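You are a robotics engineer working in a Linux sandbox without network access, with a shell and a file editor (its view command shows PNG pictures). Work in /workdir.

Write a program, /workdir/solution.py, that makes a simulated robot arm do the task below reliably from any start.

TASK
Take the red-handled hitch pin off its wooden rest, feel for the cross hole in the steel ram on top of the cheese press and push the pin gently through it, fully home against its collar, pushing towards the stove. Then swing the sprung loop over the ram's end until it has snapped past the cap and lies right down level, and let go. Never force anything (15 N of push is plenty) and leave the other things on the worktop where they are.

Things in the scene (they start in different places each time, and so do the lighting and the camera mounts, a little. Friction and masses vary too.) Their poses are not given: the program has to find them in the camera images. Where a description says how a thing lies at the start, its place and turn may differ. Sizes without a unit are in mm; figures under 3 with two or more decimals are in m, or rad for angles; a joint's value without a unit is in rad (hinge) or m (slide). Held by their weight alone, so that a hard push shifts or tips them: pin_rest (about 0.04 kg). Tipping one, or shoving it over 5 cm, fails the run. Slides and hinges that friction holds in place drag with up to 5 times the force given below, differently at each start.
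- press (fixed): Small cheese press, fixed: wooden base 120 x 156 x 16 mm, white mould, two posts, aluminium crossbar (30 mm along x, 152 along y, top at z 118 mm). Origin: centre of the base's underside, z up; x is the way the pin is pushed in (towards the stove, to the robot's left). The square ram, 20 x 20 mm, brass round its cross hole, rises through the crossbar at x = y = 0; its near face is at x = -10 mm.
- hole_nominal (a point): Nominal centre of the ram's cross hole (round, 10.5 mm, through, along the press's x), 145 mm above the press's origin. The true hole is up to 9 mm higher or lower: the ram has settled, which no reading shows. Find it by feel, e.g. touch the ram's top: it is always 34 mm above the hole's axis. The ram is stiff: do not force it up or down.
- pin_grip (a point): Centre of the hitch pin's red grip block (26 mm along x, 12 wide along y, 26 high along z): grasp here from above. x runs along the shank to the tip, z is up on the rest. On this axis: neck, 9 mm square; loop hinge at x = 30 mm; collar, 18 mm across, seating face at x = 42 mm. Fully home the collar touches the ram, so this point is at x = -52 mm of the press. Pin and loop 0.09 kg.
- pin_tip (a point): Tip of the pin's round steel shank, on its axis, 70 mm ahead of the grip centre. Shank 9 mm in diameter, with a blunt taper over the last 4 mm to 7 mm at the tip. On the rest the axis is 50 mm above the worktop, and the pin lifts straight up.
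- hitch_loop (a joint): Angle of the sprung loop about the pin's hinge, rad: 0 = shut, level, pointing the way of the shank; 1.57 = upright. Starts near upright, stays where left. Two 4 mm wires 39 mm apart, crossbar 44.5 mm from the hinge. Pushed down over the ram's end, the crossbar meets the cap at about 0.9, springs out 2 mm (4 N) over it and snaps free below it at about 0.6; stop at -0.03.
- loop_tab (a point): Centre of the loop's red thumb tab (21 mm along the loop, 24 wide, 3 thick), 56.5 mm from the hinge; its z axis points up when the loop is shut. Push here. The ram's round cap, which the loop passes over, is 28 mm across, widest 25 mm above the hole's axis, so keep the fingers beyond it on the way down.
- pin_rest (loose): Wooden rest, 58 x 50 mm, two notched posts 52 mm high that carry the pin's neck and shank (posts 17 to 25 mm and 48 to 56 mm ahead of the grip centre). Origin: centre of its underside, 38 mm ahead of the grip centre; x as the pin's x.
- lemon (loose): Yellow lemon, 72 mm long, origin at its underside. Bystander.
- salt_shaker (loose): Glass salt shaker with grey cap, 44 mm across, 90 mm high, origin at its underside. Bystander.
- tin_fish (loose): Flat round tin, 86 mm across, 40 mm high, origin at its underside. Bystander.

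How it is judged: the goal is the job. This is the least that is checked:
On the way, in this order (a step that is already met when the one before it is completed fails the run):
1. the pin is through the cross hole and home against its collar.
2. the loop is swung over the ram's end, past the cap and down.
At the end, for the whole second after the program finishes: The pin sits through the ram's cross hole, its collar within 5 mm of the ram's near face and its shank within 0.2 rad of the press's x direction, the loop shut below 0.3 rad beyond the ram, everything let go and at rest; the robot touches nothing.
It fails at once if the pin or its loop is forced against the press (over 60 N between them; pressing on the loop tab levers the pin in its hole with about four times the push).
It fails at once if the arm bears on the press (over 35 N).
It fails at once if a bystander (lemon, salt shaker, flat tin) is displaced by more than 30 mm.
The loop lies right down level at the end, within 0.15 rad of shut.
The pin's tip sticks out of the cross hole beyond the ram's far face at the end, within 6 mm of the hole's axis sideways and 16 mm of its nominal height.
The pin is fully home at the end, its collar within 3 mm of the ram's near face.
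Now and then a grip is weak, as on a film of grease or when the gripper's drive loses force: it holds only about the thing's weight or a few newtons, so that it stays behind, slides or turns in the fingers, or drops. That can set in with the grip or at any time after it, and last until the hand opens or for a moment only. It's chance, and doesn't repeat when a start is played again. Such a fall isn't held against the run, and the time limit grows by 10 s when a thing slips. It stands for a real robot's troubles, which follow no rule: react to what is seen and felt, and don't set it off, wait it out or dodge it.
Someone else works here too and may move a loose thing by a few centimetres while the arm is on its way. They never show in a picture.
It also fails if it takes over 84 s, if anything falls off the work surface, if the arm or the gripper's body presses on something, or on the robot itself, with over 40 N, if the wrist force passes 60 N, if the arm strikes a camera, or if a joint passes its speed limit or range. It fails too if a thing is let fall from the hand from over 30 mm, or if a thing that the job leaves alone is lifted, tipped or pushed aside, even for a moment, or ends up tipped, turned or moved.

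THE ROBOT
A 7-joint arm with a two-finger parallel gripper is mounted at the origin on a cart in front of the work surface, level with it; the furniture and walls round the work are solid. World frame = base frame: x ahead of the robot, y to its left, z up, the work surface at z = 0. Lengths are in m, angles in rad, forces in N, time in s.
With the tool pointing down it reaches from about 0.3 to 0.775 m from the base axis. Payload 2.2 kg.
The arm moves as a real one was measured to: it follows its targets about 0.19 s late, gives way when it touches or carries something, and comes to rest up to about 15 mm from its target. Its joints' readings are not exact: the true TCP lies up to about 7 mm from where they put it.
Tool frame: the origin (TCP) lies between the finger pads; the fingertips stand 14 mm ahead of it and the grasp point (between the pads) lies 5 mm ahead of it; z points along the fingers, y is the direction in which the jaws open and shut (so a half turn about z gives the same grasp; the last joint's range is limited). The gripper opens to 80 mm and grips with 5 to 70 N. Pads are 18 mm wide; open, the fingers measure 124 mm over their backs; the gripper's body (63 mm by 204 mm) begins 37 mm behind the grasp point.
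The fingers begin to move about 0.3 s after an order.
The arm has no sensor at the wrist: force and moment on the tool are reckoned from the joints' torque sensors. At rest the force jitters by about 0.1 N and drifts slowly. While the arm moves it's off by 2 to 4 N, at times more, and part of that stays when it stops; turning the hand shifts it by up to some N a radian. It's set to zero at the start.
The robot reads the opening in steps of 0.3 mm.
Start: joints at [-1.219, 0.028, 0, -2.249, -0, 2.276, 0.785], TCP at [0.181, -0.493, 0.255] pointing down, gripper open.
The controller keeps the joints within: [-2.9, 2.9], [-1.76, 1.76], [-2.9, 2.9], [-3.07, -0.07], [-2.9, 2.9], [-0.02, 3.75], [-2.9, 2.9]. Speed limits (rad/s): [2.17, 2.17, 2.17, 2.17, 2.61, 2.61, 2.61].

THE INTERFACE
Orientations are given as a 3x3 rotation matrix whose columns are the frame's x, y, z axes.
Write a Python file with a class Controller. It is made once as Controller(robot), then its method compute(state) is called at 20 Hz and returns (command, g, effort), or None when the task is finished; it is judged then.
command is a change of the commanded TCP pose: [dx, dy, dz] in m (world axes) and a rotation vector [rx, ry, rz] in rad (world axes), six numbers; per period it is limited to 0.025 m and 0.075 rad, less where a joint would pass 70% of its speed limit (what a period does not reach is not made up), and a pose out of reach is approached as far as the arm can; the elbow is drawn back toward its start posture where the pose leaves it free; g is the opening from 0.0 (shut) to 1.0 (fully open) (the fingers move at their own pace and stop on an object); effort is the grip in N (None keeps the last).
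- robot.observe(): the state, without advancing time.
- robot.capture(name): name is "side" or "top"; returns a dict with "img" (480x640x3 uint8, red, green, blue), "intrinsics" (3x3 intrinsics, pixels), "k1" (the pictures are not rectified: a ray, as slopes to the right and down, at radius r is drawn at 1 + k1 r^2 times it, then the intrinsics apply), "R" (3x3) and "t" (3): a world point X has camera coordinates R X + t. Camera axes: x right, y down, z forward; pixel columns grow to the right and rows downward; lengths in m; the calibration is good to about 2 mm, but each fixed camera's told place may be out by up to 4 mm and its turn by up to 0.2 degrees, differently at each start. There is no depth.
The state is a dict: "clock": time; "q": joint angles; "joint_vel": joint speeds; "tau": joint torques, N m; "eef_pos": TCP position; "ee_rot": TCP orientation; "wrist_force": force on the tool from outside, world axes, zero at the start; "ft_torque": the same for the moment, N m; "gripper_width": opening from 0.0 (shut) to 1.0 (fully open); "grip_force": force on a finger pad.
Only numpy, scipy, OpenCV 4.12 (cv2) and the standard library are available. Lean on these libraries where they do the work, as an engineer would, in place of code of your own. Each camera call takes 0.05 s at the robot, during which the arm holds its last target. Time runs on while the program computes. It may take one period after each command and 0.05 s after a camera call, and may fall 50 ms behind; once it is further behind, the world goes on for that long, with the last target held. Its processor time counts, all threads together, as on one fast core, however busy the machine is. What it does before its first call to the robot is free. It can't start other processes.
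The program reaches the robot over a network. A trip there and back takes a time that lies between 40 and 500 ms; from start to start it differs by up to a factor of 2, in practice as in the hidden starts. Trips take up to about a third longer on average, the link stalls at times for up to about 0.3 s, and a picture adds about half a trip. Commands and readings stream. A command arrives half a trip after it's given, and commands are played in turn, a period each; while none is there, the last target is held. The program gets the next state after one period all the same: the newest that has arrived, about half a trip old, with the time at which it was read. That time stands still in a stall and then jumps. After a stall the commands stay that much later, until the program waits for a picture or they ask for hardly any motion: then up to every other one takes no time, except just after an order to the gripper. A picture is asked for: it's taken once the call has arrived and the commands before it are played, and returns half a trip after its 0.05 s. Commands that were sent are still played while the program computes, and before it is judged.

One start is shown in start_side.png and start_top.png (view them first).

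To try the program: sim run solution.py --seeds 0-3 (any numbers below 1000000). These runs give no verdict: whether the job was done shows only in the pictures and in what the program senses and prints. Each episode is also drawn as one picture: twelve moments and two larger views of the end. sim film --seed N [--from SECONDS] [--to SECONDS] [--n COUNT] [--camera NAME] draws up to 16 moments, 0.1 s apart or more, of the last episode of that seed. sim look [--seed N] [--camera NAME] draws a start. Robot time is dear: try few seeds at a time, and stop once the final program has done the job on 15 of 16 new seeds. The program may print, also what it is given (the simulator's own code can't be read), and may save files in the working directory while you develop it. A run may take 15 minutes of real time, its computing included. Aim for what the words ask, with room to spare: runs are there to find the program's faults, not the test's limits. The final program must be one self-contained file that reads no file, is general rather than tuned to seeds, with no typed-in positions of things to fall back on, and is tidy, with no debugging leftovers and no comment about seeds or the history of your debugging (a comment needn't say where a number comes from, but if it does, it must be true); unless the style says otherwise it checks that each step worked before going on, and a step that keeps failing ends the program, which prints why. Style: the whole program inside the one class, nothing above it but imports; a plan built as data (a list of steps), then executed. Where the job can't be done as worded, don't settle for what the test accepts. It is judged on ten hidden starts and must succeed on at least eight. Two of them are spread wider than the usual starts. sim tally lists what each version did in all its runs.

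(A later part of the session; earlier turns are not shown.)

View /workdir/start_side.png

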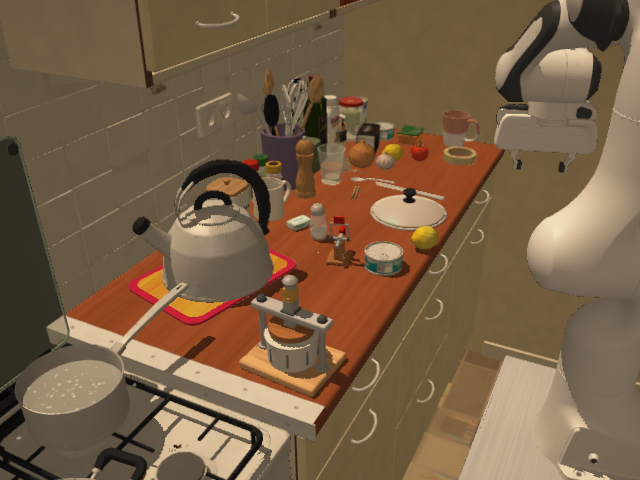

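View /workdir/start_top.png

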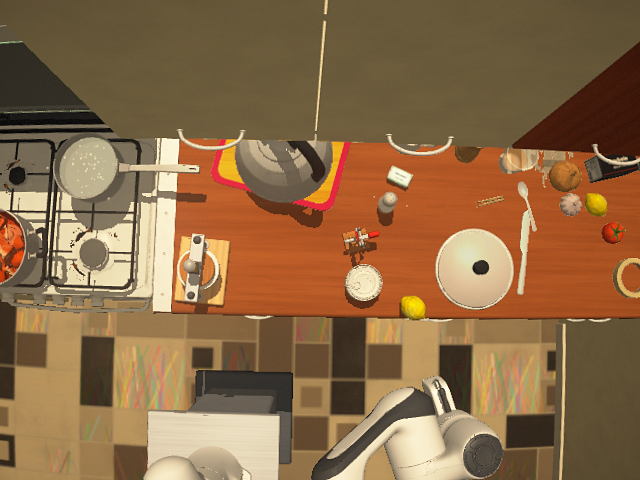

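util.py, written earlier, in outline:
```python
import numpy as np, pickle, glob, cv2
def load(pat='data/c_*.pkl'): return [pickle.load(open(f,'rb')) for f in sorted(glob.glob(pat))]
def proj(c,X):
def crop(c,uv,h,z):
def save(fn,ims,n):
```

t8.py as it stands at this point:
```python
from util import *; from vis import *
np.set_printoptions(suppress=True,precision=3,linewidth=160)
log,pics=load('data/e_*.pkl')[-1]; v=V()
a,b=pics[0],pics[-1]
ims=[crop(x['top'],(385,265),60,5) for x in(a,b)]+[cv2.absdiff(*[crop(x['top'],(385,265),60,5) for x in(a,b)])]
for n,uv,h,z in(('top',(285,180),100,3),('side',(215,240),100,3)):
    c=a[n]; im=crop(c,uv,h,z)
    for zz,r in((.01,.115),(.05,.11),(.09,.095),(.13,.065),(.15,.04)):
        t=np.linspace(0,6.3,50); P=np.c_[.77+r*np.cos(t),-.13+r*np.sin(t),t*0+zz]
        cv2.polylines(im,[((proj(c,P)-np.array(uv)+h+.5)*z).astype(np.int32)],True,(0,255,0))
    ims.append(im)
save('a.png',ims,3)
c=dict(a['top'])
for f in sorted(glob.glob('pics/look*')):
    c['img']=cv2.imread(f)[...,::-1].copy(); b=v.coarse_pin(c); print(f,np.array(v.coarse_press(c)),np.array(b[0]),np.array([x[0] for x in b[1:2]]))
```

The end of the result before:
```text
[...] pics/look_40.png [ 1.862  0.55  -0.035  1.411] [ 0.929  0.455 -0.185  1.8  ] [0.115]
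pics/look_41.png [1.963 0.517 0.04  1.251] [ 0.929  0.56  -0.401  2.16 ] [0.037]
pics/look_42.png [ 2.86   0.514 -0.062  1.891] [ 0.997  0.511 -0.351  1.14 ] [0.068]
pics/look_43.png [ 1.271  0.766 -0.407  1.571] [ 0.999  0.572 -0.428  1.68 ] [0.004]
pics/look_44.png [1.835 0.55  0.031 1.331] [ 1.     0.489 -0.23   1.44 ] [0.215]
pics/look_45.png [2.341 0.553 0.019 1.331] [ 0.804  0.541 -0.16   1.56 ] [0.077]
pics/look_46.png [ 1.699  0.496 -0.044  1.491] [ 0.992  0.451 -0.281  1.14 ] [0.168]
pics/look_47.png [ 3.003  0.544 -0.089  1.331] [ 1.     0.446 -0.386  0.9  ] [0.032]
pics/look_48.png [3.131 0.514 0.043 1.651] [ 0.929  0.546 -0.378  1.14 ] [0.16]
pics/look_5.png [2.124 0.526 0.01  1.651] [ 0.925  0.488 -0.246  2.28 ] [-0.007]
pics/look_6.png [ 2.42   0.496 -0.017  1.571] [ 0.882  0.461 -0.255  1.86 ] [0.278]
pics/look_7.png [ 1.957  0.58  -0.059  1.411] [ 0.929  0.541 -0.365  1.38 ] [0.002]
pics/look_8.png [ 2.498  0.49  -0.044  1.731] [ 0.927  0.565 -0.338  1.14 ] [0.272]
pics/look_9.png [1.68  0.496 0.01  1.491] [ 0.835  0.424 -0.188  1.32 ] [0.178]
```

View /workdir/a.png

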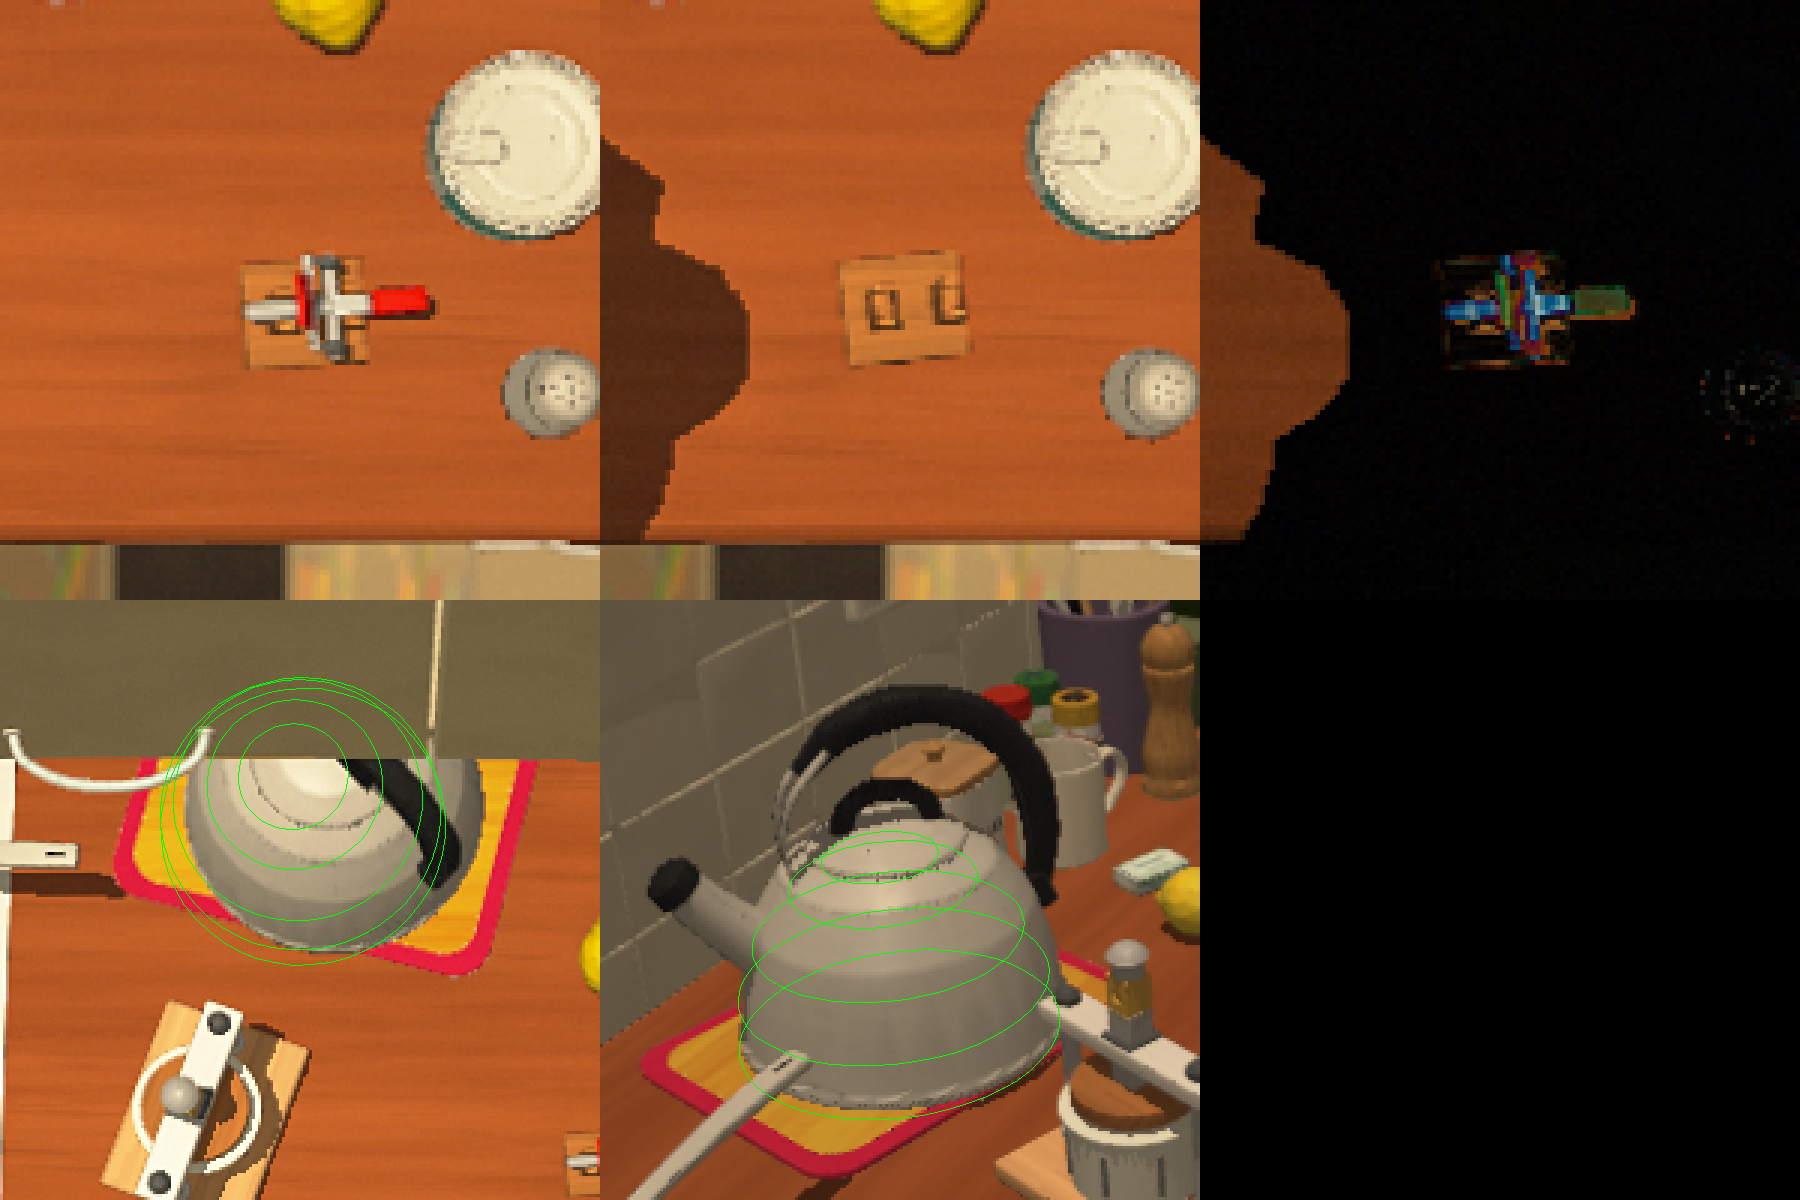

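```bash
cd /workdir; cat > solution.py <<'E'
import itertools
from collections import Counter, deque

import cv2
import numpy as np
from scipy.interpolate import PchipInterpolator
from scipy.spatial.transform import Rotation


class Controller:
    """Fits a hitch pin through the ram of a cheese press and shuts its loop.

    The cameras find the press and the pin by matching drawn models to the pictures. The pin's
    shank then touches the ram's top and side to place the hole. Each step of the plan is a
    generator that yields once per control period; a servo turns its reference into commands.
    Models and waypoints are written in mm, everything else is in m, rad, N and s.
    """

    # Each step with the number of times it may fail.
    PLAN = [
        ("find_press", 2),
        ("find_pin", 2),
        ("reach_pin", 3),
        ("grip_pin", 3),
        ("test_grip", 3),
        ("carry_pin", 2),
        ("sight_hole", 3),
        ("feel_top", 2),
        ("feel_side", 2),
        ("push_home", 2),
        ("let_go", 2),
        ("shut_loop", 2),
        ("check_job", 2),
    ]

    PERIOD = 0.05
    GRIP = 60.0
    MM = 0.001
    REACH = (0.3, 0.775)

    # The parts.
    REST_HEIGHT = 0.050
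    BAR_TOP = 0.118
    HOLE_HEIGHT = 0.145
    RAM_HALF = 0.010
    RAM_TOP = 0.034
    SHANK_RADIUS = 0.0045
    PIN_TIP = 0.070
    PIN_HINGE = 0.030
    TIP_AT_HOME = 0.018
    GRASP_POINT = np.array([0, 0, 0.005])
    FINGERTIP = np.array([0, 0, 0.014])

    # The arm: modified Denavit-Hartenberg rows (a, d, quarter turns of alpha), then a rough
    # model of its stiffness and joint friction that agrees with logged moves.
    LINKS = [(0, 0.333, 0), (0, 0, -1), (0, 0.316, 1), (0.0825, 0, 1),
             (-0.0825, 0.384, -1), (0, 0, 1), (0.088, 0, 1)]
    JOINT_STIFFNESS = np.diag([40.0, 30, 50, 25, 35, 25, 10])
    TOOL_STIFFNESS = np.diag([400.0, 400, 400, 15, 15, 15])
    FRICTION = np.array([0.55, 0.8, 0.7, 0.7, 0.8, 0.75, 0.28])

    class Setback(Exception):
        """A step did not work; the plan goes on at `resume`, or ends if that is None."""

        def __init__(self, why, resume=None):
            super().__init__(why)
            self.resume = resume

    def __init__(self, robot):
        self.robot = robot
        self.script = self.run_plan()
        self.state = None
        self.fresh = True
        self.opening = 0.08
        self.forces = deque(maxlen=3)
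        self.build_models()

    def compute(self, state):
        first = self.state is None
        self.fresh = first or state["clock"] > self.state["clock"]
        self.state = state
        self.forces.append(state["wrist_force"])
        if first:
            self.start_servo()
        try:
            next(self.script)
        except StopIteration:
            return None
        return self.servo(), self.opening / 0.08, self.GRIP

    def run_plan(self):
        names = [name for name, _ in self.PLAN]
        failures = Counter()
        index = 0
        while index < len(names):
            name, allowed = self.PLAN[index]
            try:
                yield from getattr(self, name)()
                index += 1
            except self.Setback as setback:
                failures[name] += 1
                if setback.resume is None or failures[name] > allowed:
                    print(f"Giving up at {name}: {setback}.")
                    return
                print(f"{name}: {setback}; going back to {setback.resume}.")
                index = names.index(setback.resume)
        print("The pin is home and its loop is shut.")

    # ------------------------------------------------------------------ the steps

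    def find_press(self):
        top, side = self.robot.capture("top"), self.robot.capture("side")
        found = self.locate_press(top, side)
        yield
        if found is None:
            raise self.Setback("the press is not to be seen", "find_press")
        from_top, self.press_in_side = found
        self.press_yaw = (from_top[2] + self.press_in_side[2]) / 2
        self.press_axes = self.rotation(self.press_yaw)
        xy = self.triangulate([(top, np.r_[from_top[:2], self.BAR_TOP]),
                               (side, np.r_[self.press_in_side[:2], self.BAR_TOP])])
        self.hole_seen = np.r_[xy, self.press_in_side[3]]
        self.press_in_top = np.r_[from_top[:3], self.press_in_side[3]]
        self.pictures = top, side

    def find_pin(self):
        if self.pictures is None:
            yield from self.stand_clear()
        top, side = self.pictures or (self.robot.capture("top"), self.robot.capture("side"))
        self.pictures = None
        pose = self.locate_pin(top)
        if pose is None:
            raise self.Setback("the pin is not to be seen on its rest", "find_pin")
        self.pin_in_side, self.side_score = self.locate_pin_again(side, pose, 14)
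        if self.side_score > 0.7:
            pose[:2] = self.triangulate([(top, pose[:3]), (side, self.pin_in_side[:3])])
        self.pin_pose, self.loop = pose, pose[6]

        # Lean the hand back from an upright loop, unless it has to stay above the salt shaker.
        crowded = self.shaker_near(top, pose)
        self.tilt = 0.0 if crowded else float(np.clip(self.loop - 1.25, 0.05, 0.35))
        self.grasp = np.array([-2, 0, 9 if crowded else 4]) * self.MM
        yield

    def reach_pin(self):
        self.opening = 0.044
        self.steer(self.GRASP_POINT)
        axes, yaw = self.rotation(self.pin_pose[3]), self.pin_pose[3]
        grasp = self.pin_pose[:3] + axes @ self.grasp
        above = grasp + axes @ [-0.008, 0, 0.045]
        via = np.r_[(self.ref[:2] + 2 * above[:2]) / 3, max(self.ref[2] - 0.06, 0.16)]
        yield from self.move([via, above], 0.3, yaw, self.tilt)
        yield from self.settle(0.002, 1.0)
        self.confirm_pin_unmoved()
        yield from self.move([grasp], 0.05, limit=8)
        yield from self.settle(0.001, 1.2)
        self.confirm_pin_unmoved()

    def grip_pin(self):
        self.adapt[:] = 0
        yield from self.set_fingers(0)
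        self.adapt[:] = 1
        width = self.width()
        if not 0.0105 < width < 0.0135:
            yield from self.set_fingers(0.044)
            raise self.Setback(f"the fingers shut to {width * 1000:.0f} mm", "find_pin")
        if self.state["grip_force"] < self.GRIP / 2:
            yield from self.set_fingers(0.030)
            raise self.Setback("the grip is weak", "grip_pin")
        self.held_centre = self.GRASP_POINT - self.tool_rotation([0, self.tilt, 0]).T @ self.grasp
        self.steer_tip()

    def test_grip(self):
        """Lift the pin just clear of its rest, where it can still be put back."""
        before = self.locate_held_pin()
        down = self.ref[:3].copy()
        yield from self.move([down + [0, 0, 0.012]], 0.03)
        yield from self.wait(0.4)
        after = self.locate_held_pin()
        if not self.holding() or self.has_slipped(before, after, 0.004):
            yield from self.move([down], 0.03, limit=5)
            yield from self.wait(0.4)
            yield from self.set_fingers(0.044)
            raise self.Setback("the pin did not come along", "find_pin")

    def carry_pin(self):
        self.hole = self.hole_seen.copy()
        start, end = self.ref[:3], self.at(-22, 0, 52)
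        up = np.r_[start[:2], 0.13]
        via = np.r_[(start[:2] + end[:2]) / 2, 0.19]
        via[0] = min(start[0], end[0])
        yield from self.move([up, via, end], 0.18, self.press_yaw, self.tilt, holding=True)

    def sight_hole(self):
        """Start the estimate of the hole from a picture that shows both the pin and the ram."""
        yield from self.move([self.at(-22, 0, 52)], 0.06, self.press_yaw, self.tilt, holding=True)
        yield from self.settle(0.002, 1.0)
        self.sighting = seen = self.locate_held_pin(wide=True)
        if seen["score"] < 0.6:
            raise self.Setback("the pin is not to be seen in the fingers", "sight_hole")
        if abs(seen["pitch"]) > 0.07:
            self.allow_for_turn(seen["pitch"])
            raise self.Setback(f"the pin has turned by {seen['pitch']:.2f} rad", "sight_hole")
        self.loop = seen["loop"]
        self.hole, self.hole_covariance = self.hole_seen.copy(), np.eye(3) * 0.006 ** 2
        ram = self.press_in_side[[0, 1, 3]]
        for direction in seen["across"]:
            self.learn_hole(direction, direction @ (ram - seen["tip_shift"]), 0.0007)

    def feel_top(self):
        yield from self.move([self.at(-8, 0, 50), self.at(10, 0, 47)], 0.045, holding=True)
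        yield from self.settle(0.0015, 0.8)
        up = self.press_axes[:, 2]
        touch = yield from self.touch(-up, 0.020)
        yield from self.move([self.ref[:3] + 0.007 * up], 0.04)
        if touch is None:
            raise self.Setback("the ram's top was not felt", "sight_hole")
        self.learn_hole(up, up @ touch - self.RAM_TOP - self.SHANK_RADIUS, 0.0005)

    def feel_side(self):
        path = [self.at(4, 22, 44), self.at(2, 26, 24), self.at(2, 21, 2)]
        yield from self.move(path, 0.06, holding=True)
        yield from self.settle(0.0015, 0.8)
        side = self.press_axes[:, 1]
        touch = yield from self.touch(-side, 0.015)
        yield from self.move([self.ref[:3] + 0.005 * side], 0.04)
        if touch is None:
            yield from self.move([self.at(-22, 21, 2)], 0.05)
            raise self.Setback("the ram's side was not felt", "sight_hole")
        self.learn_hole(side, side @ touch - self.RAM_HALF - self.SHANK_RADIUS, 0.0004)

    def push_home(self):
        path = [self.at(-16, 19, 0), self.at(-22, 8, 0), self.at(-20, 0, 0), self.at(-14, 0, 0)]
        yield from self.move(path, 0.045, holding=True)
        yield from self.settle(0.0005, 2.0)
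        ahead = self.press_axes[:, 0]
        free = self.force()
        self.adapt[0] = 0
        entered = yield from self.enter_hole(free)
        self.adapt[:] = 0
        if entered:
            yield from self.push_until(free, 8, self.TIP_AT_HOME + 0.004)
        depth = (self.point() - self.hole) @ ahead
        yield from self.move([self.ref[:3] - ahead * max(self.lead() @ ahead - 0.002, 0)], 0.04)
        if not entered or abs(depth - self.TIP_AT_HOME) > 0.004:
            yield from self.move([self.at(-22, 0, 0)], 0.03)
            self.adapt[:] = 1
            raise self.Setback(f"the pin stopped {(self.TIP_AT_HOME - depth) * 1000:.0f} mm short",
                               "sight_hole")
        self.hole += ahead * (depth - self.TIP_AT_HOME)

    def let_go(self):
        yield from self.set_fingers(0.030)
        self.adapt[:] = 1
        self.steer(self.FINGERTIP)
        yield from self.move([self.at(-58, 0, 30)], 0.06)

    def shut_loop(self):
        """Swing the loop over with the shut fingertips, which follow the end of its tab."""
        self.opening = 0
        hinge, radius = -22, 64.5
        height = radius * np.sin(0.95)
        behind = hinge + height / np.tan(self.loop + 0.1) - 17
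        yield from self.move([self.at(-56, 0, height), self.at(behind, 0, height)], 0.06,
                             self.press_yaw, 0)
        yield from self.settle(0.002, 0.8)
        free = self.force()
        self.adapt[:] = 0
        arc = [self.at(hinge + radius * np.cos(a), 0, radius * np.sin(a))
               for a in np.linspace(0.95, 0.2, 6)]
        yield from self.move([self.at(5, 0, height)] + arc, 0.035, limit=12)
        down = -self.press_axes[:, 2]
        while (self.ref[:3] - self.hole) @ down < 0.022:
            low = (self.point() - self.hole) @ down > -0.008
            if (free - self.force()) @ down > (4 if low else 8):
                break
            yield from self.creep(down * 0.012)
        yield from self.wait(0.2)
        yield from self.move([self.at(46, 0, 25), self.at(44, 0, 85)], 0.1)
        self.adapt[:] = 1

    def check_job(self):
        yield from self.stand_clear()
        gap, loop, score = self.locate_fitted_pin()
        if score < 0.5:
            raise self.Setback("the pin is not to be seen in the ram")
        if gap > 0.003:
            raise self.Setback(f"the collar is {gap * 1000:.0f} mm from the ram")
        if loop > 0.15:
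            raise self.Setback(f"the loop stands at {loop:.2f} rad")

    # ------------------------------------------------------------------ parts of steps

    def at(self, x, y, z):
        """The place x, y, z mm from the hole's centre along the press's axes."""
        return self.hole + self.press_axes @ [x, y, z] * self.MM

    def stand_clear(self):
        """Rise and draw back towards the base, so that both cameras see the worktop."""
        self.steer(self.FINGERTIP)
        here = self.ref[:3]
        up = np.r_[here[:2], max(here[2], 0.17)]
        clear = np.r_[here[:2] * 0.37 / np.hypot(*here[:2]), 0.26]
        yield from self.move([up, clear], 0.25, tilt=0)
        yield from self.wait(0.2)

    def confirm_pin_unmoved(self):
        pose, score = self.locate_pin_again(self.robot.capture("side"), self.pin_in_side, 4)
        moved = np.linalg.norm(pose[:2] - self.pin_in_side[:2])
        if self.side_score > 0.7 and (score < 0.55 * self.side_score or moved > 0.005):
            raise self.Setback("the pin has been moved", "find_pin")

    def holding(self):
        return self.width() > 0.008

    @staticmethod
    def has_slipped(before, after, tolerance):
        moved = np.linalg.norm(after["tip_shift"] - before["tip_shift"])
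        return moved > tolerance or after["score"] < 0.6 * before["score"]

    def held_axes(self):
        """The held pin's axes in the tool frame: it is level when the hand leans by `tilt`."""
        return self.tool_rotation([0, self.tilt, 0]).T

    def steer_tip(self):
        self.steer(self.held_centre + self.PIN_TIP * self.held_axes()[:, 0])

    def allow_for_turn(self, pitch):
        if not -0.2 < self.tilt + pitch < 0.9:
            raise self.Setback("the pin has turned too far in the fingers")
        turn = self.rotation(0, -pitch)
        self.held_centre = self.GRASP_POINT + turn @ (self.held_centre - self.GRASP_POINT)
        self.tilt += pitch
        self.steer_tip()

    def learn_hole(self, direction, value, sigma):
        """Kalman update of the hole's place from a measurement of it along one direction."""
        spread = self.hole_covariance @ direction
        gain = spread / (direction @ spread + sigma ** 2)
        self.hole = self.hole + gain * (value - direction @ self.hole)
        self.hole_covariance = self.hole_covariance - np.outer(gain, spread)

    def touch(self, direction, travel):
        """Creep until something holds the pin up; return where its tip met that, or None."""
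        start, free = self.ref[:3].copy(), self.force()
        self.adapt[:3] = 1 - np.abs(direction @ self.press_axes)
        place = None
        while place is None and (self.ref[:3] - start) @ direction < travel + 0.005:
            yield from self.creep(direction * 0.008)
            push = (free - self.force()) @ direction
            if push > 4.5 or (push > 2.2 and self.lead() @ direction > 0.0045):
                place = self.point()
        self.ref[:3] -= direction * (self.lead() @ direction)
        self.adapt[:] = 1
        return place

    def enter_hole(self, free):
        """Feed the tip in; if it meets the face, spiral over it under a light push."""
        ahead = self.press_axes[:, 0]
        along, turn, face = -14.0, 0.0, None
        while turn < 6 * np.pi:
            depth = (self.point() - self.hole) @ ahead
            if depth > (-0.004 if face is None else face + 0.004):
                return True
            push = (free - self.force()) @ ahead
            if face is None and push > 3 and self.lead() @ ahead > 0.005:
                face = depth
            if self.fresh:
                if push < 3 and self.lead() @ ahead < 0.012:
                    along += 10 * self.PERIOD
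                if face is not None and depth < face + 0.0012:
                    turn += 3.0 * self.PERIOD
            radius = 0.8 * np.sqrt(turn)
            self.ref[:3] = self.at(along, radius * np.cos(turn), radius * np.sin(turn))
            yield
        return False

    def push_until(self, free, force, depth):
        """Push along the hole until the force is reached or the tip is past the depth."""
        ahead = self.press_axes[:, 0]
        while ((free - self.force()) @ ahead < force and self.lead() @ ahead < 0.025
               and (self.point() - self.hole) @ ahead < depth):
            yield from self.creep(ahead * 0.016)
        yield from self.wait(0.3)

    # ------------------------------------------------------------------ motion

    def wait(self, seconds):
        for _ in range(round(seconds / self.PERIOD)):
            yield

    def creep(self, velocity):
        """One period at this velocity, or at rest while no new reading comes."""
        if self.fresh:
            self.ref[:3] += velocity * self.PERIOD
        yield

    def move(self, points, speed, yaw=None, tilt=None, limit=20, holding=False):
        """Take the steered point smoothly through `points`; stop if the force changes by `limit`."""
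        points = np.vstack([self.ref[:3], *points])
        along = np.r_[0, np.cumsum(np.linalg.norm(np.diff(points, axis=0), axis=1) + 1e-6)]
        path = PchipInterpolator(along / along[-1], points)
        angles = self.ref[3:5].copy()
        turn = np.array([angles[0] if yaw is None else yaw,
                         angles[1] if tilt is None else tilt]) - angles
        cruise = max(along[-1] / speed, np.linalg.norm(turn) / 1.3, self.PERIOD)
        cruise, ramp = round(cruise / self.PERIOD), round(np.clip(cruise / self.PERIOD, 3, 10))
        progress = np.cumsum(np.convolve(np.ones(cruise), np.ones(ramp))) / (cruise * ramp)
        free = self.force()
        for share in progress:
            self.ref[:5] = *path(share), *(angles + share * turn)
            yield
            if holding and not self.holding():
                raise self.Setback("the pin has dropped")
            # Turning the hand shifts the force reading.
            if np.linalg.norm(self.force() - free) > limit + 8 * np.linalg.norm(turn):
                yield from self.move([path(max(share - 0.02 / along[-1], 0))], 0.1, limit=np.inf)
                raise self.Setback("something is in the way")

    def settle(self, tolerance, timeout):
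        """Wait until the steered point has stayed at its reference for a moment."""
        steady = 0
        for _ in self.wait(timeout):
            yield
            steady = steady + self.fresh if np.linalg.norm(self.lead()) < tolerance else 0
            if steady >= 3:
                return

    def set_fingers(self, opening):
        self.opening = opening
        widths = deque(maxlen=4)
        yield from self.wait(0.5)
        for _ in self.wait(1.5):
            yield
            if self.fresh:
                widths.append(self.width())
            arrived = abs(self.width() - opening) < 0.003
            gripping = opening == 0 and self.state["grip_force"] > 0.8 * self.GRIP
            if arrived or (gripping and len(widths) == 4 and np.ptp(widths) < 0.0005):
                return

    def width(self):
        return self.state["gripper_width"] * 0.08

    def force(self):
        return np.mean(self.forces, axis=0)

    def point(self):
        """Where the steered point is, by the joints' readings."""
        return self.state["eef_pos"] + self.state["ee_rot"] @ self.steered

    def lead(self):
        return self.ref[:3] - self.point()

    def pose(self):
        """The steered point's place and the hand's yaw, backward tilt and roll."""
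        upright = self.state["ee_rot"] @ np.diag([1, -1, -1])
        return np.r_[self.point(), Rotation.from_matrix(upright).as_euler("ZYX") * [1, -1, 1]]

    def steer(self, offset):
        """Make the reference stand for another point of the tool, without moving."""
        shift = np.r_[self.tool_rotation(self.ref[3:]) @ (offset - self.steered), 0, 0, 0]
        self.steered = offset
        for pose in (self.ref, self.expected, *self.targets):
            pose += shift

    def start_servo(self):
        self.steered = np.zeros(3)
        self.ref = self.pose()
        self.expected = self.ref.copy()
        self.targets = deque([self.ref.copy() for _ in range(3)], maxlen=3)
        self.trim, self.adapt, self.sliding = np.zeros(6), np.ones(6), np.zeros(7)
        self.aimed = self.sent = self.state["eef_pos"], self.state["ee_rot"]
        self.press_axes = np.eye(3)

    def servo(self):
        """The command for this period: the reference, a learnt trim and a lead against friction."""
        step = 0.26 * (self.targets[0] - self.expected)
        self.expected += step
        if self.fresh:
            speed = (np.linalg.norm(step[:3]) + 0.1 * np.linalg.norm(step[3:])) / self.PERIOD
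            change = (self.expected - self.pose() - self.trim) / (1 + (speed / 0.03) ** 2)
            self.trim[:3] += 0.2 * self.press_axes @ (self.adapt[:3] * (change[:3] @ self.press_axes))
            self.trim[3:] += 0.03 * self.adapt[3:] * change[3:]
            self.trim = np.clip(self.trim, *np.outer([-1, 1], [0.015] * 3 + [0.05] * 3))
        target = self.ref + self.trim
        self.targets.append(target)

        rotation = self.tool_rotation(target[3:])
        aimed = target[:3] - rotation @ self.steered, rotation
        jacobian = self.jacobian()
        inverse = np.linalg.pinv(jacobian)
        self.sliding = np.clip(self.sliding + inverse @ self.twist(self.aimed, aimed) / 0.002, -1, 1)
        self.aimed = aimed
        stiffness = jacobian.T @ self.TOOL_STIFFNESS @ jacobian + self.JOINT_STIFFNESS
        lead = jacobian @ np.linalg.solve(stiffness, self.FRICTION * self.sliding)

        command = self.twist(self.sent, self.shifted(aimed, lead))
        command /= max(1, np.linalg.norm(command[:3]) / 0.024, np.linalg.norm(command[3:]) / 0.073,
                       np.abs(inverse @ command).max() / 0.068)
        self.sent = self.shifted(self.sent, command)
        return command

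    def jacobian(self):
        frame, place, axes, places = np.eye(3), np.zeros(3), [], []
        for (a, d, side), angle in zip(self.LINKS, self.state["q"]):
            up, c, s = 1 - abs(side), np.cos(angle), np.sin(angle)
            place = place + frame @ [a, -side * d, up * d]
            frame = frame @ [[c, -s, 0], [s * up, c * up, -side], [s * side, c * side, up]]
            axes.append(frame[:, 2])
            places.append(place)
        return np.hstack([np.cross(axes, self.state["eef_pos"] - places), axes]).T

    @staticmethod
    def twist(start, end):
        return np.r_[end[0] - start[0], Rotation.from_matrix(end[1] @ start[1].T).as_rotvec()]

    @staticmethod
    def shifted(pose, twist):
        return pose[0] + twist[:3], Rotation.from_rotvec(twist[3:]).as_matrix() @ pose[1]

    @staticmethod
    def rotation(yaw, pitch=0.0, roll=0.0):
        return Rotation.from_euler("ZYX", [yaw, pitch, roll]).as_matrix()

    def tool_rotation(self, angles):
        return self.rotation(angles[0], -angles[1], angles[2] + np.pi)

    # ------------------------------------------------------------------ finding things

    def locate_press(self, top, side):
        """The press's x, y, yaw and hole height as each camera has them, or None."""
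        guess, score = self.scan_for_crossbar(top)
        if score < 0.15:
            return None
        steps = np.array([0.001, 0.001, 0.015, 0.001])
        from_top = self.fit([top], self.press_parts, [*guess, self.HOLE_HEIGHT],
                            steps * [1, 1, 1, 0], 0.9)

        greys = dict(edge=110, bar=230, guide=70, knob=50, ram=90, brass=30, neck=80, cap=180)
        parts = self.press_parts(from_top, side)
        corner, size = self.window(side, parts, 2)
        drawn = self.draw(side, parts, corner, size, {m: (g, 0, 0, 255) for m, g in greys.items()})
        blue = self.crop(side, corner - 14, size + 28)[..., 2].astype(np.float32)
        match = cv2.matchTemplate(blue, drawn[..., 0].copy(), cv2.TM_CCOEFF_NORMED,
                                  mask=np.float32(drawn[..., 3] > 0.5))
        _, score, _, best = cv2.minMaxLoc(np.nan_to_num(match))
        if score < 0.4:
            return None
        guess = np.r_[self.slid(side, np.r_[from_top[:2], self.BAR_TOP], np.subtract(best, 14))[:2],
                      from_top[2:]]
        guess = self.fit([side], self.press_parts, guess, steps * [1, 1, 0, 0], 0.9, rounds=2)

        def misfit(height):
            parts = self.press_parts([*guess[:3], height], side)
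            return np.mean(self.comparer(side, parts, 0.9)(parts) ** 2)

        guess[3] = min(self.HOLE_HEIGHT + np.linspace(-0.009, 0.009, 7), key=misfit)
        return from_top, self.fit([side], self.press_parts, guess, steps, 0.9)

    def scan_for_crossbar(self, top):
        """Look for a pale bar with two dark knobs over warm-coloured wood."""
        cell = 3
        grid = np.mgrid[200:850:cell, -600:600:cell].transpose(1, 2, 0) * self.MM
        uv = self.project(top, np.dstack([grid, np.full(grid.shape[:2], self.BAR_TOP)]))
        plan = cv2.remap(top["img"], np.float32(uv), None, cv2.INTER_LINEAR).astype(np.float32)
        pale = np.log(plan.min(axis=2) + 20)
        warm = (plan[..., 0] - plan[..., 2]) / (plan[..., 0] + 10)
        reachable = np.uint8(self.within_reach(grid))

        def mean(image, region):
            return cv2.filter2D(image, -1, np.float32(region / region.sum()))

        u, v = np.mgrid[-28:29, -28:29] * cell
        found = []
        for yaw in np.pi / 2 + np.linspace(-0.9, 0.9, 21):
            x, y = abs(u * np.cos(yaw) + v * np.sin(yaw)), v * np.cos(yaw) - u * np.sin(yaw)
            knobs = [mean(pale, np.hypot(x, y - end) < 7) for end in (-62.5, 62.5)]
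            bar = (x < 14) & (abs(y) > 20) & (abs(y) < 75) & (np.hypot(x, abs(y) - 62.5) > 10)
            beside = (x > 18) & (x < 40) & (abs(y) < 80)
            score = ((mean(pale, bar) - np.maximum(*knobs)).clip(0)
                     * (mean(warm, beside) - mean(warm, bar)))
            _, score, _, (column, row) = cv2.minMaxLoc(score, reachable)
            found.append(((*grid[row, column], yaw), score))
        return max(found, key=lambda item: item[1])

    def locate_pin(self, top):
        """The pin on its rest as x, y, z, yaw, pitch, roll and loop angle, or None."""
        red, grey = self.colour_maps(top["img"])
        _, _, stats, centres = cv2.connectedComponentsWithStats(np.uint8(red > 0.5))
        yaws = np.arange(-1.5, 4.7, 0.06)
        block, steel = [-9, -3, 3, 9], [17, 22, 27, 48, 54, 60, 66]
        around = [x + y for x in (-6, 6, 18, 62) for y in (-14j, 14j)] + [-22, 80]
        spots = np.exp(1j * yaws)[:, None] * np.array(block + steel + around) * self.MM
        spots = np.dstack([spots.real, spots.imag, np.zeros(spots.shape)])
        best, guess = 0.4, None
        for area, centre in zip(stats[:, cv2.CC_STAT_AREA], centres):
            place = self.unproject(top, centre, self.REST_HEIGHT)
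            if not (20 < area < 200 and self.within_reach(place[:2])):
                continue
            uv = np.float32(self.project(top, place + spots))
            r, g = (cv2.remap(image, uv, None, cv2.INTER_LINEAR) for image in (red, grey))
            score = (r[:, :4].mean(axis=1) * np.maximum(g, r / 2)[:, 4:11].mean(axis=1)
                     - (r + g)[:, 11:].mean(axis=1))
            if score.max() > best:
                best, guess = score.max(), np.r_[place, yaws[score.argmax()], 0, 0]
        if guess is None:
            return None
        options = [np.r_[guess, loop] for loop in np.arange(1.0, 1.85, 0.1)]
        pose, shift, _ = self.search(top, self.pin_parts, options, 2)
        pose[:3] = self.slid(top, pose[:3], shift)
        return self.fit([top], self.pin_parts, pose, [0.001, 0.001, 0, 0.03, 0, 0, 0.04], 0.1)

    def locate_pin_again(self, camera, pose, reach):
        """The pin's pose within `reach` pixels of a known one, and how well that matches."""
        pose, shift, _ = self.search(camera, self.pin_parts, [pose], reach)
        pose[:3] = self.slid(camera, pose[:3], shift)
        pose = self.fit([camera], self.pin_parts, pose, [0.001, 0.001, 0, 0, 0, 0, 0], 0.3)
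        return pose, self.search(camera, self.pin_parts, [pose], 0)[2]

    def locate_held_pin(self, wide=False):
        """How the side camera sees the pin, against where the hand is thought to hold it."""
        side, state = self.robot.capture("side"), self.robot.observe()
        tcp, hand = state["eef_pos"], state["ee_rot"]
        grasp, axes = tcp + hand @ self.GRASP_POINT, hand @ self.held_axes()
        centre = (self.held_centre - self.GRASP_POINT) @ self.held_axes()
        tip = grasp + axes @ (centre + [self.PIN_TIP, 0, 0])
        ray = tip - self.eye(side)
        across = np.cross(ray, [0, 0, 1])
        across = np.array([across, np.cross(ray, across)])
        across /= np.linalg.norm(across, axis=1, keepdims=True)

        def frame(values):
            turned = axes @ self.rotation(0, values[2])
            return grasp + values[:2] @ across + turned @ centre, turned

        def model(values, camera):
            fingers = self.placed(self.fingers, tcp + values[:2] @ across, hand)
            return self.by_depth(camera, fingers + self.placed_pin(*frame(values), values[3]))

        pitches = np.arange(-0.3, 1.7, 0.15) if wide else [0]
        options = [np.array([0, 0, pitch, self.loop]) for pitch in pitches]
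        values, shift, _ = self.search(side, model, options, 14)
        values[:2] = shift * np.linalg.norm(ray) / side["intrinsics"][0, 0]
        values = self.fit([side], model, values, [0.001, 0.001, 0.03, 0.03], 0.4, rounds=8)
        place, turned = frame(values)
        return dict(tip_shift=place + self.PIN_TIP * turned[:, 0] - tip, across=across,
                    pitch=values[2], loop=values[3], score=self.search(side, model, [values], 0)[2])

    def locate_fitted_pin(self):
        """The collar's gap to the ram, the loop's angle, and how well the pictures match them."""
        cameras = top, side = self.robot.capture("top"), self.robot.capture("side")

        def model(values, camera):
            gap, yaw, pitch, roll, loop = values
            press = self.press_in_top if camera is top else self.press_in_side
            axes = self.rotation(press[2] + yaw, pitch, roll)
            place = press[[0, 1, 3]] + axes[:, 0] * (self.TIP_AT_HOME - self.PIN_TIP - gap)
            pin = self.placed_pin(place, axes, loop)
            parts = self.press_parts(press, camera)
            return parts[:-3] + self.by_depth(camera, pin + parts[-3:])

        options = [np.array([gap, 0, -0.05, 0, loop])
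                   for gap in (0, 0.005, 0.01) for loop in np.arange(0, 1.7, 0.2)]
        values = max(options, key=lambda option: sum(
            self.search(camera, model, [option], 0)[2] for camera in cameras))
        values = self.fit(cameras, model, values, [0.001, 0.03, 0.03, 0.06, 0.03], 0.3)
        return values[0], values[4], self.search(top, model, [values], 0)[2]

    def shaker_near(self, top, pin):
        """Whether a grey thing of the salt shaker's size stands under the hand's body."""
        _, grey = self.colour_maps(top["img"])
        radius = cv2.distanceTransform(np.uint8(grey > 0.5), cv2.DIST_L2, 5)
        peaks = (radius == cv2.dilate(radius, np.ones((9, 9)))) & (radius > 7) & (radius < 13)
        for row, column in np.argwhere(peaks):
            x, y, _ = (self.unproject(top, (column, row), 0.05) - pin[:3]) @ self.rotation(pin[3])
            if -0.075 < x < 0.055 and abs(y) < 0.13:
                return True
        return False

    def within_reach(self, xy):
        distance = np.linalg.norm(xy, axis=-1)
        return (distance > self.REACH[0]) & (distance < self.REACH[1])

    # ------------------------------------------------------------------ models: convex parts

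    @staticmethod
    def box(x, y, z):
        return np.array(list(itertools.product(x, y, z))) / 1000

    @staticmethod
    def lathed(axis, profile, centre=(0, 0, 0)):
        """A round part about axis 0, 1 or 2 from its (position, radius) profile."""
        angles = np.arange(12) * np.pi / 6
        rings = [np.c_[np.full(12, h), r * np.cos(angles), r * np.sin(angles)] for h, r in profile]
        return (np.roll(np.vstack(rings), axis, axis=1) + centre) / 1000

    def build_models(self):
        box, lathed = self.box, self.lathed
        self.crossbar = [("edge", box((-15, 15), (-76, 76), (106, 118))),
                         ("bar", box((-14.5, 14.5), (-75.5, 75.5), (118,))),
                         ("guide", box((-14, 14), (-14, 14), (118, 119)))]
        self.ram_end = [("brass", box((-10, 10), (-10, 10), (-14, 14))),
                        ("neck", lathed(2, [(14, 10), (22, 10)])),
                        ("cap", lathed(2, [(21, 12), (25, 14), (29, 12.5), (32.5, 7.7), (34, 1)]))]
        self.pin_body = [("red", box((-13, 13), (-6, 6), (-13, 13))),
                         ("steel", box((13, 38), (-4.5, 4.5), (-4.5, 4.5))),
                         ("steel", lathed(1, [(-21, 2.5), (21, 2.5)], (30, 0, 0))),
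                         ("steel", lathed(0, [(38, 9), (42, 9)])),
                         ("steel", lathed(0, [(42, 4.5), (62, 4.5)])),
                         ("steel", lathed(0, [(62, 4.5), (66, 4.5), (70, 3.5)]))]
        self.pin_loop = [("steel", lathed(1, [(-21, 2), (21, 2)], (44.5, 0, 0))),
                         ("red", box((46, 67), (-12, 12), (-1.5, 1.5)))]
        self.fingers = []
        for s in (-1, 1):
            knob = lathed(2, [(118, 8.5), (122, 8.5), (125, 5)], (0, 62.5 * s, 0))
            self.crossbar.append(("knob", knob))
            self.pin_body.append(("steel", lathed(1, [(17 * s, 4), (22 * s, 4)], (30, 0, 0))))
            self.pin_loop.append(("steel", lathed(0, [(0, 2), (44.5, 2)], (0, 19.5 * s, 0))))
            self.fingers += [("pad", box((-8.5, 8.5), (6 * s, 10 * s), (-3, 14))),
                             ("finger", box((-9, 9), (10 * s, 15 * s), (-3, 14))),
                             ("finger", np.r_[box((-9, 9), (8 * s, 17 * s), (-3,)),
                                              box((-10, 10), (10 * s, 30 * s), (-32,))])]

    @staticmethod
    def placed(parts, place, axes):
        return [(material, points @ axes.T + place) for material, points in parts]

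    @staticmethod
    def by_depth(camera, parts):
        return sorted(parts, key=lambda part: -part[1].mean(axis=0) @ camera["R"][2])

    def press_parts(self, values, _camera):
        """The crossbar and the ram above it, from the bottom up."""
        x, y, yaw, hole = values
        axes = self.rotation(yaw)
        ram = ("ram", self.box((-10, 10), (-10, 10), (119, hole / self.MM - 14)))
        return (self.placed(self.crossbar + [ram], [x, y, 0], axes)
                + self.placed(self.ram_end, [x, y, hole], axes))

    def placed_pin(self, place, axes, loop):
        hinge = place + self.PIN_HINGE * axes[:, 0]
        return (self.placed(self.pin_body, place, axes)
                + self.placed(self.pin_loop, hinge, axes @ self.rotation(0, -loop)))

    def pin_parts(self, pose, camera):
        return self.by_depth(camera, self.placed_pin(pose[:3], self.rotation(*pose[3:6]), pose[6]))

    # ------------------------------------------------------------------ pictures

    @staticmethod
    def eye(camera):
        return -camera["R"].T @ camera["t"]

    @staticmethod
    def project(camera, points):
        local = points @ camera["R"].T + camera["t"]
        slopes = local[..., :2] / local[..., 2:]
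        slopes = slopes * (1 + camera["k1"] * (slopes ** 2).sum(axis=-1, keepdims=True))
        return slopes * np.diag(camera["intrinsics"])[:2] + camera["intrinsics"][:2, 2]

    def unproject(self, camera, pixel, height):
        slopes = cv2.undistortPoints(np.array([[pixel]], float), camera["intrinsics"],
                                     np.array([camera["k1"], 0, 0, 0]))
        ray, eye = np.r_[slopes[0, 0], 1] @ camera["R"], self.eye(camera)
        return eye + ray * (height - eye[2]) / ray[2]

    def slid(self, camera, place, pixels):
        """The place at the same height that is seen shifted by these pixels."""
        return self.unproject(camera, self.project(camera, place) + pixels, place[2])

    def triangulate(self, sightings):
        """The x, y nearest to the cameras' rays through their sightings of one point."""
        rays = [place - self.eye(camera) for camera, place in sightings]
        weights = [np.eye(2) - np.outer(ray[:2], ray[:2]) / (ray @ ray) for ray in rays]
        return np.linalg.solve(sum(weights), sum(
            weight @ place[:2] for weight, (_, place) in zip(weights, sightings)))

    @staticmethod
    def colour_maps(image):
        """How much each pixel looks like the pin's red, and like grey metal."""
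        r, g, b = np.moveaxis(image.astype(np.float32) + 4, 2, 0)
        hue = (g - b) / np.maximum(r - b, 1)
        red = (((0.27 - hue) / 0.14).clip(0, 1) * ((hue + 0.16) / 0.06).clip(0, 1)
               * ((0.62 - g / r) / 0.15).clip(0, 1) * ((r - 25) / 15).clip(0, 1))
        return red, ((np.minimum(g, b) / r - 0.4) / 0.25).clip(0, 1)

    def window(self, camera, parts, margin):
        pixels = self.project(camera, np.vstack([points for _, points in parts]))
        corner = np.floor(pixels.min(axis=0)).astype(int) - margin
        return corner, np.ceil(pixels.max(axis=0)).astype(int) + margin - corner

    @staticmethod
    def crop(camera, corner, size):
        return cv2.getRectSubPix(camera["img"], tuple(size), tuple(corner + (size - 1) / 2))

    def draw(self, camera, parts, corner, size, colours):
        """Paint the parts in order, in four channels, with soft edges."""
        fine = 4
        canvas = np.zeros((size[1] * fine, size[0] * fine, 4), np.uint8)
        pixels = self.project(camera, np.vstack([points for _, points in parts]))
        pixels = np.round(((pixels - corner + 0.5) * fine - 0.5) * 16).astype(np.int32)
        ends = np.cumsum([len(points) for _, points in parts])
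        for (material, points), end in zip(parts, ends):
            outline = cv2.convexHull(pixels[end - len(points):end])
            cv2.fillConvexPoly(canvas, outline, colours.get(material, 0), cv2.LINE_8, 4)
        small = cv2.resize(canvas, tuple(size), interpolation=cv2.INTER_AREA)
        return cv2.GaussianBlur(small.astype(np.float32) / 255, (0, 0), 0.7)

    def search(self, camera, model, options, reach):
        """The option and pixel shift whose red and steel parts match best, and their score."""
        found = []
        for option in options:
            parts = model(option, camera)
            corner, size = self.window(camera, parts, 3)
            drawn = self.draw(camera, parts, corner, size, dict(red=(255, 0), steel=(0, 255)))
            red, grey = self.colour_maps(self.crop(camera, corner - reach, size + 2 * reach))
            steel = drawn[..., 1] / (drawn[..., 1].sum() + 1e-6)
            score = (0.7 * cv2.matchTemplate(red, drawn[..., 0].copy(), cv2.TM_CCORR_NORMED)
                     + 0.3 * cv2.matchTemplate(grey, steel, cv2.TM_CCORR))
            _, score, _, best = cv2.minMaxLoc(score)
            found.append((option.copy(), np.subtract(best, reach), score))
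        return max(found, key=lambda item: item[2])

    def comparer(self, camera, parts, brightness):
        """A function that gives the difference between the picture and parts placed near these.

        The materials' colours and the background are taken from the picture, so the light does
        not matter. Pixels are compared by tint, and by brightness with the given weight.
        """
        corner, size = self.window(camera, parts, 7)
        rgb = self.crop(camera, corner, size).astype(np.float32) + 6
        total = rgb.sum(axis=2, keepdims=True)
        seen = np.dstack([2 * rgb[..., 1:] / total, brightness * np.sqrt(total / 800)]).clip(0, 1)
        seen = cv2.GaussianBlur(seen, (0, 0), 0.55)

        materials = sorted({material for material, _ in parts})
        channels = (255 * np.eye(4)).tolist()
        cover = np.dstack([self.draw(camera, parts, corner, size, dict(zip(materials[i:], channels)))
                           for i in range(0, len(materials), 4)])[..., :len(materials)]
        covered = cover.sum(axis=2, keepdims=True)
        outside = np.float32(covered < 0.04) + 1e-6
        background = (cv2.GaussianBlur(seen * outside, (0, 0), 2)
                      / cv2.GaussianBlur(outside, (0, 0), 2)[..., None])
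        cover = cover.reshape(-1, len(materials))
        own = (seen - (1 - covered) * background).reshape(-1, 3)
        tints = np.linalg.solve(cover.T ** 2 @ cover + 1e-3 * np.eye(len(materials)),
                                cover.T ** 2 @ own).clip(0, 1)
        colours = {m: (*(255 * tint).tolist(), 255) for m, tint in zip(materials, tints)}
        near = cv2.dilate(covered, np.ones((3, 3))) > 0.04

        def difference(moved):
            drawn = self.draw(camera, moved, corner, size, colours)
            return (drawn[..., :3] + (1 - drawn[..., 3:]) * background - seen)[near].ravel()

        return difference

    def fit(self, cameras, model, values, steps, brightness, rounds=6):
        """Refine a model's values by robust Gauss-Newton steps; those with a step of 0 stay."""
        values = np.array(values, float)
        basis = np.diag(steps)[np.flatnonzero(steps)]
        for _ in range(rounds):
            views = [(c, self.comparer(c, model(values, c), brightness)) for c in cameras]

            def residual(trial):
                return np.concatenate([compare(model(trial, c)) for c, compare in views])

            slopes = np.array([residual(values + d) - residual(values - d) for d in basis]) / 2
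            for _ in range(2):
                error = residual(values)
                weighted = slopes / (1 + (error / 0.1) ** 2)
                change = np.linalg.solve(weighted @ slopes.T + 1e-3 * np.eye(len(basis)),
                                         -weighted @ error)
                values += change.clip(-2, 2) @ basis
            if np.abs(change).max() < 0.03:
                break
        return values
E
cat > devtail.py <<'E'

import pickle, time
Base = Controller
class Controller(Base):
    class Rob:
        def __init__(s, r, c): s.r, s.c = r, c
        def observe(s): return s.r.observe()
        def capture(s, n):
            d = s.r.capture(n); s.c.pics.append(dict(cam=d, name=n, st=s.r.observe(), tag=s.c.tag)); return d
    def __init__(s, robot):
        np.set_printoptions(suppress=True, precision=3, linewidth=170)
        s.log, s.pics, s.tag, s.notes = [], [], '', []
        Base.__init__(s, s.Rob(robot, s))
        for name, _ in s.PLAN: setattr(s, name, s.wrap(name, getattr(s, name)))
        s.id = '%d' % (time.time() * 1000 % 1e8); print('log', s.id)
    def wrap(s, name, f):
        def g():
            s.tag = name; s.notes.append('%s@%.1f' % (name, s.state['clock'])); yield from f()
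            if name == 'find_pin': print(' press', s.hole_seen, round(s.press_yaw, 3), 'pin', s.pin_pose[[0, 1, 3, 6]], 'side', round(s.side_score, 2), 'tilt', round(s.tilt, 2), s.grasp)
        return g
    def learn_hole(s, d, v, sg):
        h = s.hole.copy(); Base.learn_hole(s, d, v, sg)
        if s.tag != 'sight_hole': print(' %s innov %.1f -> hole-seen' % (s.tag, (v - d @ h) * 1000), ((s.hole - s.hole_seen) @ s.press_axes * 1000).round(1))
    def locate_held_pin(s, *a, **k):
        s.pre = dict(held=s.held_centre.copy(), tilt=s.tilt, loop=s.loop)
        r = Base.locate_held_pin(s, *a, **k); s.pics[-1].update(s.pre)
        print(' %s held' % s.tag, (r['across'] @ r['tip_shift'] * 1000).round(1), 'pitch %.3f loop %.2f score %.2f' % (r['pitch'], r['loop'], r['score'])); return r
    def locate_pin_again(s, c, p, n):
        r = Base.locate_pin_again(s, c, p, n); print(' again', ((r[0] - p)[:2] * 1000).round(1), round(r[1], 2), end=';'); return r
    def locate_fitted_pin(s):
        r = Base.locate_fitted_pin(s); print(' fitted', np.array(r[:3]) * [1000, 1, 1]); return r
    def push_until(s, *a):
        print(' entered at', ((s.point() - s.hole) @ s.press_axes * 1000).round(1), end='')
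        yield from Base.push_until(s, *a); print(' home at', ((s.point() - s.hole) @ s.press_axes * 1000).round(1), 'F', ((s.force() - a[0]) @ s.press_axes).round(1))
    def compute(s, st):
        try: r = Base.compute(s, st)
        except Exception:
            import traceback; print(traceback.format_exc()); r = None
        s.log.append(dict(st, ref=s.ref.copy(), pose=s.pose(), trim=s.trim.copy(), tag=s.tag, hole=getattr(s, 'hole', np.zeros(3)).copy(), opening=s.opening))
        if r is None or len(s.log) % 100 == 0:
            keep = {k: getattr(s, k, None) for k in ('press_axes', 'press_in_top', 'press_in_side', 'hole', 'pin_pose', 'hole_seen')}
            if r is None or len(s.log) > 1200: pickle.dump((s.log, s.pics, keep), open('/workdir/data/r_%s.pkl' % s.id, 'wb'))
        if r is None: print(' '.join(s.notes))
        return r
E
cat > t9.py <<'E'
from util import *; from solution import Controller; import time
np.set_printoptions(suppress=True,precision=3,linewidth=160)
v=Controller(None)
D=load()
for d in D:
    t=time.process_time(); a,b=v.locate_press(d['top'],d['side']); t1=time.process_time(); p=v.locate_pin(d['top']); q,s=v.locate_pin_again(d['side'],p,14)
    print(a,b-a,p[[0,1,3,6]],(q-p)[:2],round(s,2),v.shaker_near(d['top'],p),round(t1-t,2),round(time.process_time()-t1,2))
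c=dict(D[1]['top']); S=[];Lp=[]
for f in sorted(glob.glob('pics/look*')):
    c['img']=cv2.imread(f)[...,::-1].copy(); g,s=v.scan_for_crossbar(c); p=v.locate_pin(c); S.append((s,*g)); Lp.append(p[6])
    if v.shaker_near(c,p): print(f,p)
S=np.array(S); print(S.min(0),S.max(0),np.sort(Lp))
E
python3 t9.py
```

```text
[0.565 0.02  1.631 0.145] [ 0.002  0.001 -0.009 -0.006] [ 0.548 -0.279  1.694  1.37 ] [ 0.003 -0.004] 0.87 False 0.41 0.04
[ 0.534 -0.056  1.23   0.145] [-0.009  0.011 -0.001  0.006] [ 0.501 -0.407  1.649  1.221] [-0.009  0.014] 0.89 True 0.4 0.04
[0.536 0.011 1.885 0.145] [ 0.002 -0.005 -0.005 -0.003] [ 0.486 -0.389  1.592  1.416] [ 0.002 -0.008] 0.86 False 0.4 0.04
[0.502 0.041 1.283 0.145] [-0.002  0.008 -0.007  0.002] [ 0.539 -0.374  1.389  1.394] [-0.001  0.011] 0.85 False 0.42 0.05
[ 0.52  -0.023  1.419  0.145] [ 0.001  0.001  0.    -0.007] [ 0.511 -0.45   1.062  1.459] [ 0.003 -0.   ] 0.85 True 0.42 0.06
[ 0.485 -0.049  1.485  0.145] [-0.     0.003 -0.012  0.01 ] [ 0.526 -0.359  1.634  1.462] [-0.  0.] 0.88 False 0.4 0.05
[ 0.533 -0.017  1.273  0.145] [0.002 0.005 0.    0.003] [ 0.529 -0.191  2.17   1.427] [0.003 0.003] 0.87 False 0.4 0.05
[ 0.494 -0.06   1.382  0.145] [-0.001  0.003 -0.008 -0.002] [ 0.517 -0.428  1.376  1.332] [ 0.    -0.001] 0.84 False 0.4 0.04
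[ 0.565 -0.046  1.324  0.145] [-0.002  0.007 -0.006  0.   ] [ 0.541 -0.245  1.552  1.414] [-0.002  0.006] 0.82 False 0.41 0.04
[0.562 0.022 1.77  0.145] [ 0.002 -0.007 -0.001  0.009] [ 0.515 -0.241  1.039  1.261] [ 0.003 -0.011] 0.85 False 0.4 0.05
[0.57  0.015 1.764 0.145] [-0.01   0.013  0.006  0.006] [ 0.482 -0.269  1.143  1.433] [-0.007  0.013] 0.86 True 0.39 0.05
[ 0.525 -0.058  1.241  0.145] [ 0.014  0.001 -0.008 -0.006] [ 0.514 -0.417  1.584  1.292] [ 0.015 -0.002] 0.84 False 0.4 0.04
pics/look_12.png [ 0.454 -0.354  0.05   1.001  0.     0.     1.378]
pics/look_13.png [ 0.441 -0.257  0.05   1.58   0.     0.     1.263]
pics/look_17.png [ 0.485 -0.416  0.05   1.739  0.     0.     1.254]
pics/look_3.png [ 0.597 -0.336  0.05   1.568  0.     0.     1.407]
pics/look_32.png [ 0.465 -0.26   0.05   1.756  0.     0.     1.252]
pics/look_39.png [ 0.441 -0.372  0.05   1.088  0.     0.     1.339]
pics/look_4.png [ 0.484 -0.358  0.05   1.546  0.     0.     1.454]
pics/look_41.png [ 0.56  -0.401  0.05   2.172  0.     0.     1.471]
pics/look_42.png [ 0.511 -0.351  0.05   1.122  0.     0.     1.384]
pics/look_43.png [ 0.572 -0.429  0.05   1.692  0.     0.     1.391]
pics/look_47.png [ 0.447 -0.387  0.05   0.889  0.     0.     1.4  ]
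pics/look_6.png [ 0.461 -0.256  0.05   1.836  0.     0.     1.288]
pics/look_9.png [ 0.424 -0.188  0.05   1.312  0.     0.     1.254]
[ 0.158  0.488 -0.087  1.211] [0.501 0.593 0.09  1.931] [1.212 1.223 1.227 1.233 1.24  1.249 1.252 1.254 1.254 1.259 1.263 1.263 1.271 1.272 1.273 1.279 1.279 1.288 1.3   1.301 1.302 1.318 1.331 1.336 1.338 1.339
 1.344 1.35  1.355 1.378 1.38  1.384 1.389 1.391 1.397 1.397 1.4   1.403 1.403 1.407 1.411 1.427 1.444 1.449 1.454 1.47  1.471 1.492]
```

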